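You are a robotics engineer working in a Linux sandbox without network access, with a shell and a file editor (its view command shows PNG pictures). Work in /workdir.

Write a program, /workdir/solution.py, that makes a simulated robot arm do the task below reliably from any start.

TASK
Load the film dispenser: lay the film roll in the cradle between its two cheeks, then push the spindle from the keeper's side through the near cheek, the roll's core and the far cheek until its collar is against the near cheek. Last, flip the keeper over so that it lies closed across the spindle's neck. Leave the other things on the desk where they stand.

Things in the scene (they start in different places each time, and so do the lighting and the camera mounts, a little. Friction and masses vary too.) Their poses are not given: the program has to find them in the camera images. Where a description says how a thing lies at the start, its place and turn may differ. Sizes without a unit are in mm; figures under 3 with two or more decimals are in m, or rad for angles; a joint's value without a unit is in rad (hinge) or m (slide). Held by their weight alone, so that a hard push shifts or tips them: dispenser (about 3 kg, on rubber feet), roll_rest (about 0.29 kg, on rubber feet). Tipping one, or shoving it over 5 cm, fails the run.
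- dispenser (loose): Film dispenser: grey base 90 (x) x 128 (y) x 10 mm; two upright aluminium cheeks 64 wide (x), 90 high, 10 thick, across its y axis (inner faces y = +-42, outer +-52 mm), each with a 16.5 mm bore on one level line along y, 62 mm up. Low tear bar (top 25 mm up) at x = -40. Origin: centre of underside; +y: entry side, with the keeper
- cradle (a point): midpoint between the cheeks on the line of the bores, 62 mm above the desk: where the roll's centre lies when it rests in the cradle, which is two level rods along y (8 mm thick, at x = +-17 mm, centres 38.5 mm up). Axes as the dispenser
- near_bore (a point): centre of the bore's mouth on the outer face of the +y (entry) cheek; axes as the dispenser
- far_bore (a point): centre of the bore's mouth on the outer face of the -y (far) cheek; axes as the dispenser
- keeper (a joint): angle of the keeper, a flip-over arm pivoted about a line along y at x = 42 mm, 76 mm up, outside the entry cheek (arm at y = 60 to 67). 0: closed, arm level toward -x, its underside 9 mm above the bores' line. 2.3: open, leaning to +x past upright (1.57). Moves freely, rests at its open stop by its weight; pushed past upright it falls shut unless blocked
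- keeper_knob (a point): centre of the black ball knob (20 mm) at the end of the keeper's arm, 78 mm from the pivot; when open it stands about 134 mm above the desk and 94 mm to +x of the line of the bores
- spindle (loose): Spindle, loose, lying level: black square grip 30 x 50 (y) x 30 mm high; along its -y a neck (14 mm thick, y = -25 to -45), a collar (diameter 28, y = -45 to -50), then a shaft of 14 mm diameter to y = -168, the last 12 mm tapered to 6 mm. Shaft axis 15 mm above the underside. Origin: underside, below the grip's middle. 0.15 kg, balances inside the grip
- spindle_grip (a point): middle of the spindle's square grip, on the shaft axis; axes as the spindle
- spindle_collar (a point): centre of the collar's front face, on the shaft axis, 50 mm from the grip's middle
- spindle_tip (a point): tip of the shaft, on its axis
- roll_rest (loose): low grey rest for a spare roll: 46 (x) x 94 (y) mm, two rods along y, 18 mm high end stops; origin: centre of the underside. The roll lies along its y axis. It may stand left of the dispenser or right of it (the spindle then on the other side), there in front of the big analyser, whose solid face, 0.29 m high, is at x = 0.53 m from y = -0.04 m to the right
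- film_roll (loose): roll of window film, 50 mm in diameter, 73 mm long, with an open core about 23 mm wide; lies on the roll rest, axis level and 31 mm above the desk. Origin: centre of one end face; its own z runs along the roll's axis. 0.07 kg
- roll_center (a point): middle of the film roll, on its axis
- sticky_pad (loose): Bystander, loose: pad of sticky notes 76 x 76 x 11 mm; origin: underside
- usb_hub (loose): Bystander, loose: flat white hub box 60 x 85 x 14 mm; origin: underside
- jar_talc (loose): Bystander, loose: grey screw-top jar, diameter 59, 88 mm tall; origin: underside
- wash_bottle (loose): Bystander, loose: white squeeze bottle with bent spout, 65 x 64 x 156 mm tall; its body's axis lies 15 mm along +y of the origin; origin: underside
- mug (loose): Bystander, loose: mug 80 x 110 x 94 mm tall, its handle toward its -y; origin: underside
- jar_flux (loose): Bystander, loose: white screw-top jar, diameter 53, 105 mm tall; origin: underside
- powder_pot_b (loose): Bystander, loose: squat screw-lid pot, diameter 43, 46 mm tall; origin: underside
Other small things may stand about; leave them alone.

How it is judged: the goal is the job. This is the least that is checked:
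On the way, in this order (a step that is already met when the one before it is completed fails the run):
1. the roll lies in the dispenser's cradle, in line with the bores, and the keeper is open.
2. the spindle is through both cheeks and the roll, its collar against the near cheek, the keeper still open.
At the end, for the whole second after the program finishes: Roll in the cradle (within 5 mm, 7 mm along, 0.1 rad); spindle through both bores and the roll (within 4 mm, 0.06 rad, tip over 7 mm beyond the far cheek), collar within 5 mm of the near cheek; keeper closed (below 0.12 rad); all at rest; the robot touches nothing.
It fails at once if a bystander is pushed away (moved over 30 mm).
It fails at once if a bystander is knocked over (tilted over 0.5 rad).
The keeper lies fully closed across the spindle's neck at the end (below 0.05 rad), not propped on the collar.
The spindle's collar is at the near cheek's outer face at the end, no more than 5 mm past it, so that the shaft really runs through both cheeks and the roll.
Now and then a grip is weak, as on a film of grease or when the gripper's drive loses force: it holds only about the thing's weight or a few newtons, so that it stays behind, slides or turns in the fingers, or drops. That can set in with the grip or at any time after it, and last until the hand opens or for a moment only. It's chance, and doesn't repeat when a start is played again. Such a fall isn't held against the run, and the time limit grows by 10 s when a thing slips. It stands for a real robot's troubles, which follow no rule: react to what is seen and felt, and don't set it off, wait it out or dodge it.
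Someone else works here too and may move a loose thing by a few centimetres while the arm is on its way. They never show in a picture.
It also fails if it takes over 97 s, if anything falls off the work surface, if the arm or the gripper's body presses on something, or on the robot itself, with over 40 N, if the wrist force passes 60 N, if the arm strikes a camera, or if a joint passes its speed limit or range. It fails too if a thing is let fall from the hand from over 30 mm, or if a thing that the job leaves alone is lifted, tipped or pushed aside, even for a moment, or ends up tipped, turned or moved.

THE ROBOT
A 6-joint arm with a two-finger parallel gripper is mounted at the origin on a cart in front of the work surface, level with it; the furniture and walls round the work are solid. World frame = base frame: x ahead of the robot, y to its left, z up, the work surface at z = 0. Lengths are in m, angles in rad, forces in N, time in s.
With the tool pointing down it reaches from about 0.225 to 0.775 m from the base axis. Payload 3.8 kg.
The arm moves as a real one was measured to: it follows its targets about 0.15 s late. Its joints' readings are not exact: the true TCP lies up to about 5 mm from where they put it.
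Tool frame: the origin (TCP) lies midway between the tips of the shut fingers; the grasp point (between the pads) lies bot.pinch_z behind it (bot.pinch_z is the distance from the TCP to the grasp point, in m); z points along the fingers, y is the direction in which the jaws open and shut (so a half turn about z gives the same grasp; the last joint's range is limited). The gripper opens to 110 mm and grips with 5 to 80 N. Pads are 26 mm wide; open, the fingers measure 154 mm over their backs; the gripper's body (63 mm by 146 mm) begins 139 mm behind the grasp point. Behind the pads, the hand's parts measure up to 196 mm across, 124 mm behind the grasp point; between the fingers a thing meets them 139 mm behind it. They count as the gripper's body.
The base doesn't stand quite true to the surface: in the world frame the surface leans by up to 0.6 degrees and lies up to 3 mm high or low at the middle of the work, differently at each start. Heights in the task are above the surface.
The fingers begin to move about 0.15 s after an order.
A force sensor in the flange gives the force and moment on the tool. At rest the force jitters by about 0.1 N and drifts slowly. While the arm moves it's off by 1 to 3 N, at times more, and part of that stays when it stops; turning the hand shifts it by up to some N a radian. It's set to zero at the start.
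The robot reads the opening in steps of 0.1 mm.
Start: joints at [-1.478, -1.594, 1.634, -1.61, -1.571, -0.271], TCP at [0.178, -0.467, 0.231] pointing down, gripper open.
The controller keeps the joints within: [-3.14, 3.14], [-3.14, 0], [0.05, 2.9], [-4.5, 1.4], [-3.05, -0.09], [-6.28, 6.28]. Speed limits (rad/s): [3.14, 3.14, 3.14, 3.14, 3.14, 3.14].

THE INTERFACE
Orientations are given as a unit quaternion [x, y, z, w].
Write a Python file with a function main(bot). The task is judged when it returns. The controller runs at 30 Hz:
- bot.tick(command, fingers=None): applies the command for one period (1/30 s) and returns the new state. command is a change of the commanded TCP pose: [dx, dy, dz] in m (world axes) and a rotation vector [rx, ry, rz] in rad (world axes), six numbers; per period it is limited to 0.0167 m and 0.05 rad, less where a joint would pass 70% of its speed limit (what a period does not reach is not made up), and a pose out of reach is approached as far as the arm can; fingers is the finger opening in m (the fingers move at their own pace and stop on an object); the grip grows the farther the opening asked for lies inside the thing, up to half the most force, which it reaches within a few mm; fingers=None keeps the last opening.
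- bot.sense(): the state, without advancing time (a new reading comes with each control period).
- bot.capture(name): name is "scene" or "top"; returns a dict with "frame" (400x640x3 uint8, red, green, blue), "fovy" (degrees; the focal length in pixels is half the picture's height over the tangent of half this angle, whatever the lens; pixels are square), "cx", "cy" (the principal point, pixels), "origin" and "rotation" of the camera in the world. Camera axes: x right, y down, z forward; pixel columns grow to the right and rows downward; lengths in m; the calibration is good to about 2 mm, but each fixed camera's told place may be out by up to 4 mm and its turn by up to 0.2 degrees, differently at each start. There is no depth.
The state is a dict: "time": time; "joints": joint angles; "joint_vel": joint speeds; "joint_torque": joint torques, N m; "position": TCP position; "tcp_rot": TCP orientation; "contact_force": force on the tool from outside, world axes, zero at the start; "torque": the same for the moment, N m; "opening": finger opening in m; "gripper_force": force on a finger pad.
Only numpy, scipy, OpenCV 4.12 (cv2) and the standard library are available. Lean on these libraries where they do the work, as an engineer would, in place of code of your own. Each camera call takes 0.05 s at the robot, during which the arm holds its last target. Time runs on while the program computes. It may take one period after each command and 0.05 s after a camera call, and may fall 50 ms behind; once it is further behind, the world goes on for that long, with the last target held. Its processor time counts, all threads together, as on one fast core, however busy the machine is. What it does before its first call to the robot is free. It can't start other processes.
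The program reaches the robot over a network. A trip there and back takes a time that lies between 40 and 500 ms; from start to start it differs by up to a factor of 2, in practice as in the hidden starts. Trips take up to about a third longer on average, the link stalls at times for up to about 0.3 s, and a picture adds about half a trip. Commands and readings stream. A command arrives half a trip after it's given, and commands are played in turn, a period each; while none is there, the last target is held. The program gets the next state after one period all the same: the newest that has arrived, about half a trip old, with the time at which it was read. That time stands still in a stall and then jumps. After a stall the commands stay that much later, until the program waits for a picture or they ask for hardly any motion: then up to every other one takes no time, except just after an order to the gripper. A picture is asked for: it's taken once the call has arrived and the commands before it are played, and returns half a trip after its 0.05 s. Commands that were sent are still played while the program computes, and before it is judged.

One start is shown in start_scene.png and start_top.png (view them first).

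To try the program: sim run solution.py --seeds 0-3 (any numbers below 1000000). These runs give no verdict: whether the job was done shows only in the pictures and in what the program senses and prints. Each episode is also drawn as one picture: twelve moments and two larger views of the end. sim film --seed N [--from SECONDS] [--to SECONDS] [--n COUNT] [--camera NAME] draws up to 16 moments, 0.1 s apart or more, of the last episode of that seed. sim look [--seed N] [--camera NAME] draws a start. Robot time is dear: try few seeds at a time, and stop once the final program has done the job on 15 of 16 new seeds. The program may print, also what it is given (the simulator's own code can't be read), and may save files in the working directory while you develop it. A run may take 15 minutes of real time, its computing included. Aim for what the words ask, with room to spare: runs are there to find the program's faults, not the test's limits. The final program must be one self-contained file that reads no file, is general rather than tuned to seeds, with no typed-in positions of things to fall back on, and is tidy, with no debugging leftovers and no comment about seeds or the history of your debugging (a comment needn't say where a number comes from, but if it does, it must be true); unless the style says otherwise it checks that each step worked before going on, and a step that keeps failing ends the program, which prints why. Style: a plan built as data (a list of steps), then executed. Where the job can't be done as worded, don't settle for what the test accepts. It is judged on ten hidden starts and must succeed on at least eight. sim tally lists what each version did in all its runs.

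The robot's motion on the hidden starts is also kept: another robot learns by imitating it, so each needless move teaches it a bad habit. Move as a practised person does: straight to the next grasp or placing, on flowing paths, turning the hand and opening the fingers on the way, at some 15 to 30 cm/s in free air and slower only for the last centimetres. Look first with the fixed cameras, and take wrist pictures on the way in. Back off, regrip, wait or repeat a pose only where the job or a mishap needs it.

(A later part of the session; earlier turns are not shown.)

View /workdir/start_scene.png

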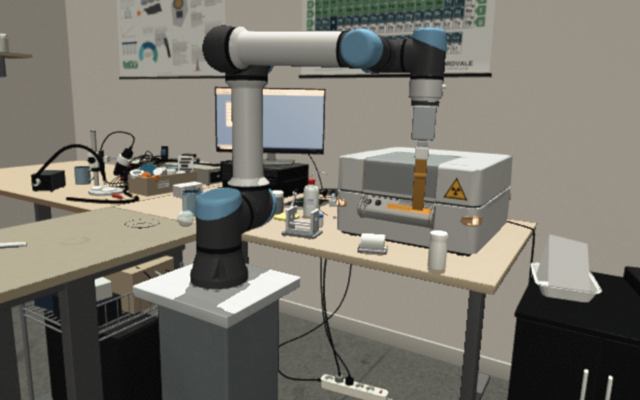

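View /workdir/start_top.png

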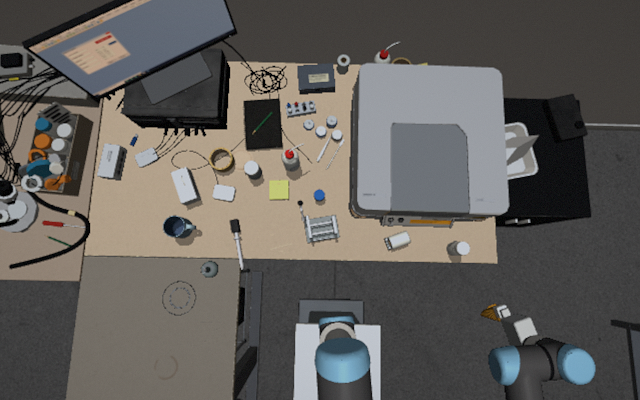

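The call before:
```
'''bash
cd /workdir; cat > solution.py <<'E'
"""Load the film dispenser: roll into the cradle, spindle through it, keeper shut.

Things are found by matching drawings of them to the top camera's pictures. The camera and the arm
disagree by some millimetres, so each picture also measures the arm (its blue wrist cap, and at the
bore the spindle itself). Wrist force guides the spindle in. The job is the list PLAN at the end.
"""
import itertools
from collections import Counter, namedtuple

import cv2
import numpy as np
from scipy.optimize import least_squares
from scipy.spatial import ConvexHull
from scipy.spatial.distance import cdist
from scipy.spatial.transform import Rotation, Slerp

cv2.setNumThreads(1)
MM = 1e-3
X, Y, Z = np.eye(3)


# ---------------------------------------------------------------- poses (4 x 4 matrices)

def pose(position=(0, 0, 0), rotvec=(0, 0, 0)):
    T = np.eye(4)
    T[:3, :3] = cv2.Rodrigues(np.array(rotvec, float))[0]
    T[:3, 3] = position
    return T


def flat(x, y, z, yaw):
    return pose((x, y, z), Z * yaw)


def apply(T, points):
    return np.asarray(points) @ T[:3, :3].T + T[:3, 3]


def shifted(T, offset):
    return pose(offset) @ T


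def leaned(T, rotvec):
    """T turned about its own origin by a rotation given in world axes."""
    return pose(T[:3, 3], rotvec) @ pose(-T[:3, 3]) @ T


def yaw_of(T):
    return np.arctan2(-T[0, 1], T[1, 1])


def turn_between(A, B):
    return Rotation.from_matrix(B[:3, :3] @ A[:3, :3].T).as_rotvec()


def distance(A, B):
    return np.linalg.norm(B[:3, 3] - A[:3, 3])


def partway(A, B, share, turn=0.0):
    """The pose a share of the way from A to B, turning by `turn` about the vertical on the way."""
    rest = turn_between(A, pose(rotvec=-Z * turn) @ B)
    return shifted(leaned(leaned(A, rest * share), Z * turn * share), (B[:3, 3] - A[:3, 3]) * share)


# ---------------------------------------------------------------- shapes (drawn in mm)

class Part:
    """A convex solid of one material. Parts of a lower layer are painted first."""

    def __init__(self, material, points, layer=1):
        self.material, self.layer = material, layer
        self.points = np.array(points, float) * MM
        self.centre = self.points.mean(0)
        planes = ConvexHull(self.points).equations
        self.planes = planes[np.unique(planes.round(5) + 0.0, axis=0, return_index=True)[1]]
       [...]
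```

```text
seed 5: ran (18.62 s, 2.11 s of it while the program computed)
  peaks (forces smoothed over 0.04 s; joint_speed as a share of its limit): {'wrist_N': 1.52, 'joint_speed': 0.32}
  printed:
      #locate [0.5664 0.1136 0.    ] -0.086 0.86 0.43 1.0
      #locate [ 0.482  -0.1341  0.031 ] -0.065 0.93 0.57 1.0
      #locate [0.4302 0.3533 0.015 ] 1.233 0.9 0.52 1.0
      #grasp 0.0 -0.35
      #look 3.4 [-5.9 -2.7 -0. ]
      #locate [ 0.483  -0.1343  0.031 ] -0.041 0.77 0.48 1.0
    pick up the roll: the roll is not where it was
      #look 5.0 [-2.4 -0.8  0. ]
      #track [ 0.0002 -0.    ] 0.001 0.4 1.0
      #seated [-0.0011 -0.0017] -0.009 0.38 0.43
      #look 5.9 [-2.6 -1.   0. ]
      #locate [ 0.4819 -0.1341  0.031 ] -0.065 0.93 0.56 1.0
      #grasp 0.0 -0.4
      #look 8.0 [-6.3 -2.1  0. ]
      #locate [ 0.4825 -0.1344  0.031 ] -0.062 0.69 0.49 0.78
    pick up the roll: the roll is not where it was
      #look 9.8 [-2.3 -1.3  0. ]
      #track [ 0.0002 -0.    ] 0.001 0.41 1.0
      #seated [-0.0011 -0.0018] -0.011 0.38 0.43
      #look 10.8 [-2.4 -0.8  0. ]
      #locate [ 0.482  -0.1342  0.031 ] -0.066 0.93 0.57 1.0
      #grasp 0.05 -0.35
      #look 12.6 [-7.2 -2.3  0. ]
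      #locate [ 0.482  -0.1343  0.031 ] -0.079 0.74 0.47 0.89
    pick up the roll: the roll is not where it was
      #look 14.4 [-2.1 -1.4  0. ]
      #track [ 0.0002 -0.    ] 0.001 0.41 1.0
      #seated [-0.0012 -0.0017] -0.006 0.38 0.43
      #look 15.3 [-2.6 -0.7  0. ]
      #locate [ 0.482  -0.1342  0.031 ] -0.066 0.93 0.57 1.0
      #grasp 0.05 -0.35
      #look 17.1 [-6.9 -2.2  0. ]
      #locate [ 0.482  -0.1343  0.031 ] -0.077 0.74 0.47 0.89
    pick up the roll: the roll is not where it was
    Stopping: 'pick up the roll' has failed 4 times.
    r_3773_752 t=17.2
seed 6: stopped at 31.67 s: the program stopped with an error, or used up its computing time (31.67 s, 1.14 s of it while the program computed)
  peaks (forces smoothed over 0.04 s; joint_speed as a share of its limit): {'wrist_N': 12.96, 'joint_speed': 0.34}
  printed:
    Traceback (most recent call last):
      File "/workdir/dev/wrap.py", line 10, in main
        try: G['main'](spy)
             ~~~~~~~~~^^^^^
      File "solution.py", line 1059, in main
        step.action(job)
        ~~~~~~~~~~~^^^^^
      File "solution.py", line 1000, in inspect
        shut, opened = (Window(self.top, finished_scene(self.dispenser, angle)[1::-1], focus=1)
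        ^^^^^^^^^^^^
      File "solution.py", line 1001, in <genexpr>
        .match(finished_scene(self.dispenser, angle)) for angle in (0, KEEPER_OPEN))
         ~~~~~^^^^^^^^^^^^^^^^^^^^^^^^^^^^^^^^^^^^^^^
      File "solution.py", line 359, in match
        basis = self.draw(scene)
      File "solution.py", line 346, in draw
        terms[i, self.materials.index(material)] = 1, *normals[i]
                 ~~~~~~~~~~~~~~~~~~~~^^^^^^^^^^
    ValueError: 'steel' is not in list
      #locate [0.4834 0.0903 0.    ] -0.03 0.91 0.41 1.0
      #locate [0.4947 0.4449 0.031 ] -0.387 0.96 0.54 1.0
      #locate [ 0.4311 -0.2986  0.015 ] 2.503 0.84 0.6 1.0
      #grasp 0.0 0.0
      #look 4.5 [-1.3 -5.7  0. ]
      #locate [0.495 0.446 0.026] -0.393 0.96 0.51 1.0
      #grasp 0.0 0.0
      #look 9.5 [-0.5 -1.7  0. ]
      #track [0.0016 0.0002] 0.001 0.51 0.7
      #grasp 0.0 0.0
      #look 13.8 [-0.9 -3.2  0. ]
      #locate [ 0.4304 -0.2987  0.015 ] 2.503 0.78 0.56 0.96
      #track [ 0.0013 -0.0003] 0.005 0.42 1.0
      #seated [ 0.0008 -0.0039] 0.031 0.44 0.3
      #grasp 0.0 0.0
      #look 19.9 [ 0.1 -0.3  0. ]
      #track [ 0.0014 -0.0003] 0.006 0.42 1.0
      #seated [ 0.0008 -0.0041] 0.039 0.44 0.3
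      #held [-2.5 -3.7] 0.53 0.75 0.0275
      #d 120.6 [ 0.7  2.7 -0.2] [ 0.1 -0.  -0. ]
      #pushed 28.1 True 0.1185 0.1207 [ 0.6  4.6 -0.1] [ 0.1 -0.  -0. ]
      #look 31.5 [ 0.9 -2.2  0. ]
      #track [0.0013 0.0019] 0.008 0.43 1.0
    r_3959_658 t=31.6
seed 7: stopped at 33.62 s: the program stopped with an error, or used up its computing time (33.62 s, 1.23 s of it while the program computed)
  peaks (forces smoothed over 0.04 s; joint_speed as a share of its limit): {'wrist_N': 13.95, 'joint_speed': 0.67}
  printed:
    Traceback (most recent call last):
      File "/workdir/dev/wrap.py", line 10, in main
        try: G['main'](spy)
             ~~~~~~~~~^^^^^
      File "solution.py", line 1059, in main
        step.action(job)
        ~~~~~~~~~~~^^^^^
      File "solution.py", line 1000, in inspect
        shut, opened = (Window(self.top, finished_scene(self.dispenser, angle)[1::-1], focus=1)
        ^^^^^^^^^^^^
      File "solution.py", line 1001, in <genexpr>
        .match(finished_scene(self.dispenser, angle)) for angle in (0, KEEPER_OPEN))
         ~~~~~^^^^^^^^^^^^^^^^^^^^^^^^^^^^^^^^^^^^^^^
      File "solution.py", line 359, in match
        basis = self.draw(scene)
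      File "solution.py", line 346, in draw
        terms[i, self.materials.index(material)] = 1, *normals[i]
                 ~~~~~~~~~~~~~~~~~~~~^^^^^^^^^^
    ValueError: 'core' is not in list
      #locate [0.4679 0.0474 0.    ] -0.118 0.88 0.42 1.0
      #locate [0.4893 0.3177 0.031 ] -0.184 0.96 0.53 1.0
      #locate [ 0.4891 -0.1853  0.015 ] 2.828 0.74 0.59 1.0
      #grasp 0.0 0.0
      #look 4.3 [-2.2 -3.8  0. ]
      #locate [0.4896 0.3187 0.026 ] -0.187 0.96 0.49 1.0
      #grasp 0.0 0.0
      #look 8.8 [-1.3 -0.2  0. ]
      #track [-0.0003 -0.0001] -0.01 0.38 0.77
      #grasp -0.05 0.35
      #look 12.9 [-3.6 -1.9  0. ]
      #locate [ 0.4887 -0.1859  0.015 ] 2.827 0.71 0.55 0.95
      #track [ 0.0007 -0.0004] 0.004 0.42 1.0
      #seated [-0.0002 -0.0002] 0.02 0.45 0.31
      #grasp -0.1 0.35
      #look 18.6 [0.5 0.1 0. ]
      #track [ 0.0006 -0.0004] 0.004 0.42 1.0
      #seated [ 0.0001 -0.0002] 0.026 0.45 0.31
      #held [ 1.8 -0.9] 0.49 0.62 0.0296
      #d 97.1 [ 0.4 -0.2  1.6] [0.  0.  0.2]
      #d 102.8 [0.6 0.2 1.9] [0.  0.  0.5]
      #d 108.3 [0.6 0.3 2.1] [0.  0.  0.8]
      #d 112.6 [1.3 1.8 4. ] [0.1 0.  1.5]
      #d 114.7 [1.6 1.3 2.6] [0.2 0.  2.2]
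      #d 116.6 [1.6 0.5 0. ] [0.4 0.  2.3]
      #d 118.6 [ 2.   0.4 -0.8] [0.7 0.  2.3]
      #d 120.6 [ 1.7  0.  -0.6] [0.9 0.  2.3]
      #pushed 27.6 True 0.1192 0.1221 [0.5 4.9 0.3] [1.  0.  2.3]
      #look 33.2 None
      #track [ 0.0022 -0.0014] -0.058 0.4 1.0
      #locate [0.4699 0.0431 0.    ] -0.176 0.93 0.4 1.0
    r_3967_871 t=33.5
seed 5 drawn, picture: /workdir/pics/film_24_5.png
seed 6 drawn, picture: /workdir/pics/film_24_6.png
seed 7 drawn, picture: /workdir/pics/film_24_7.png
3 run
```

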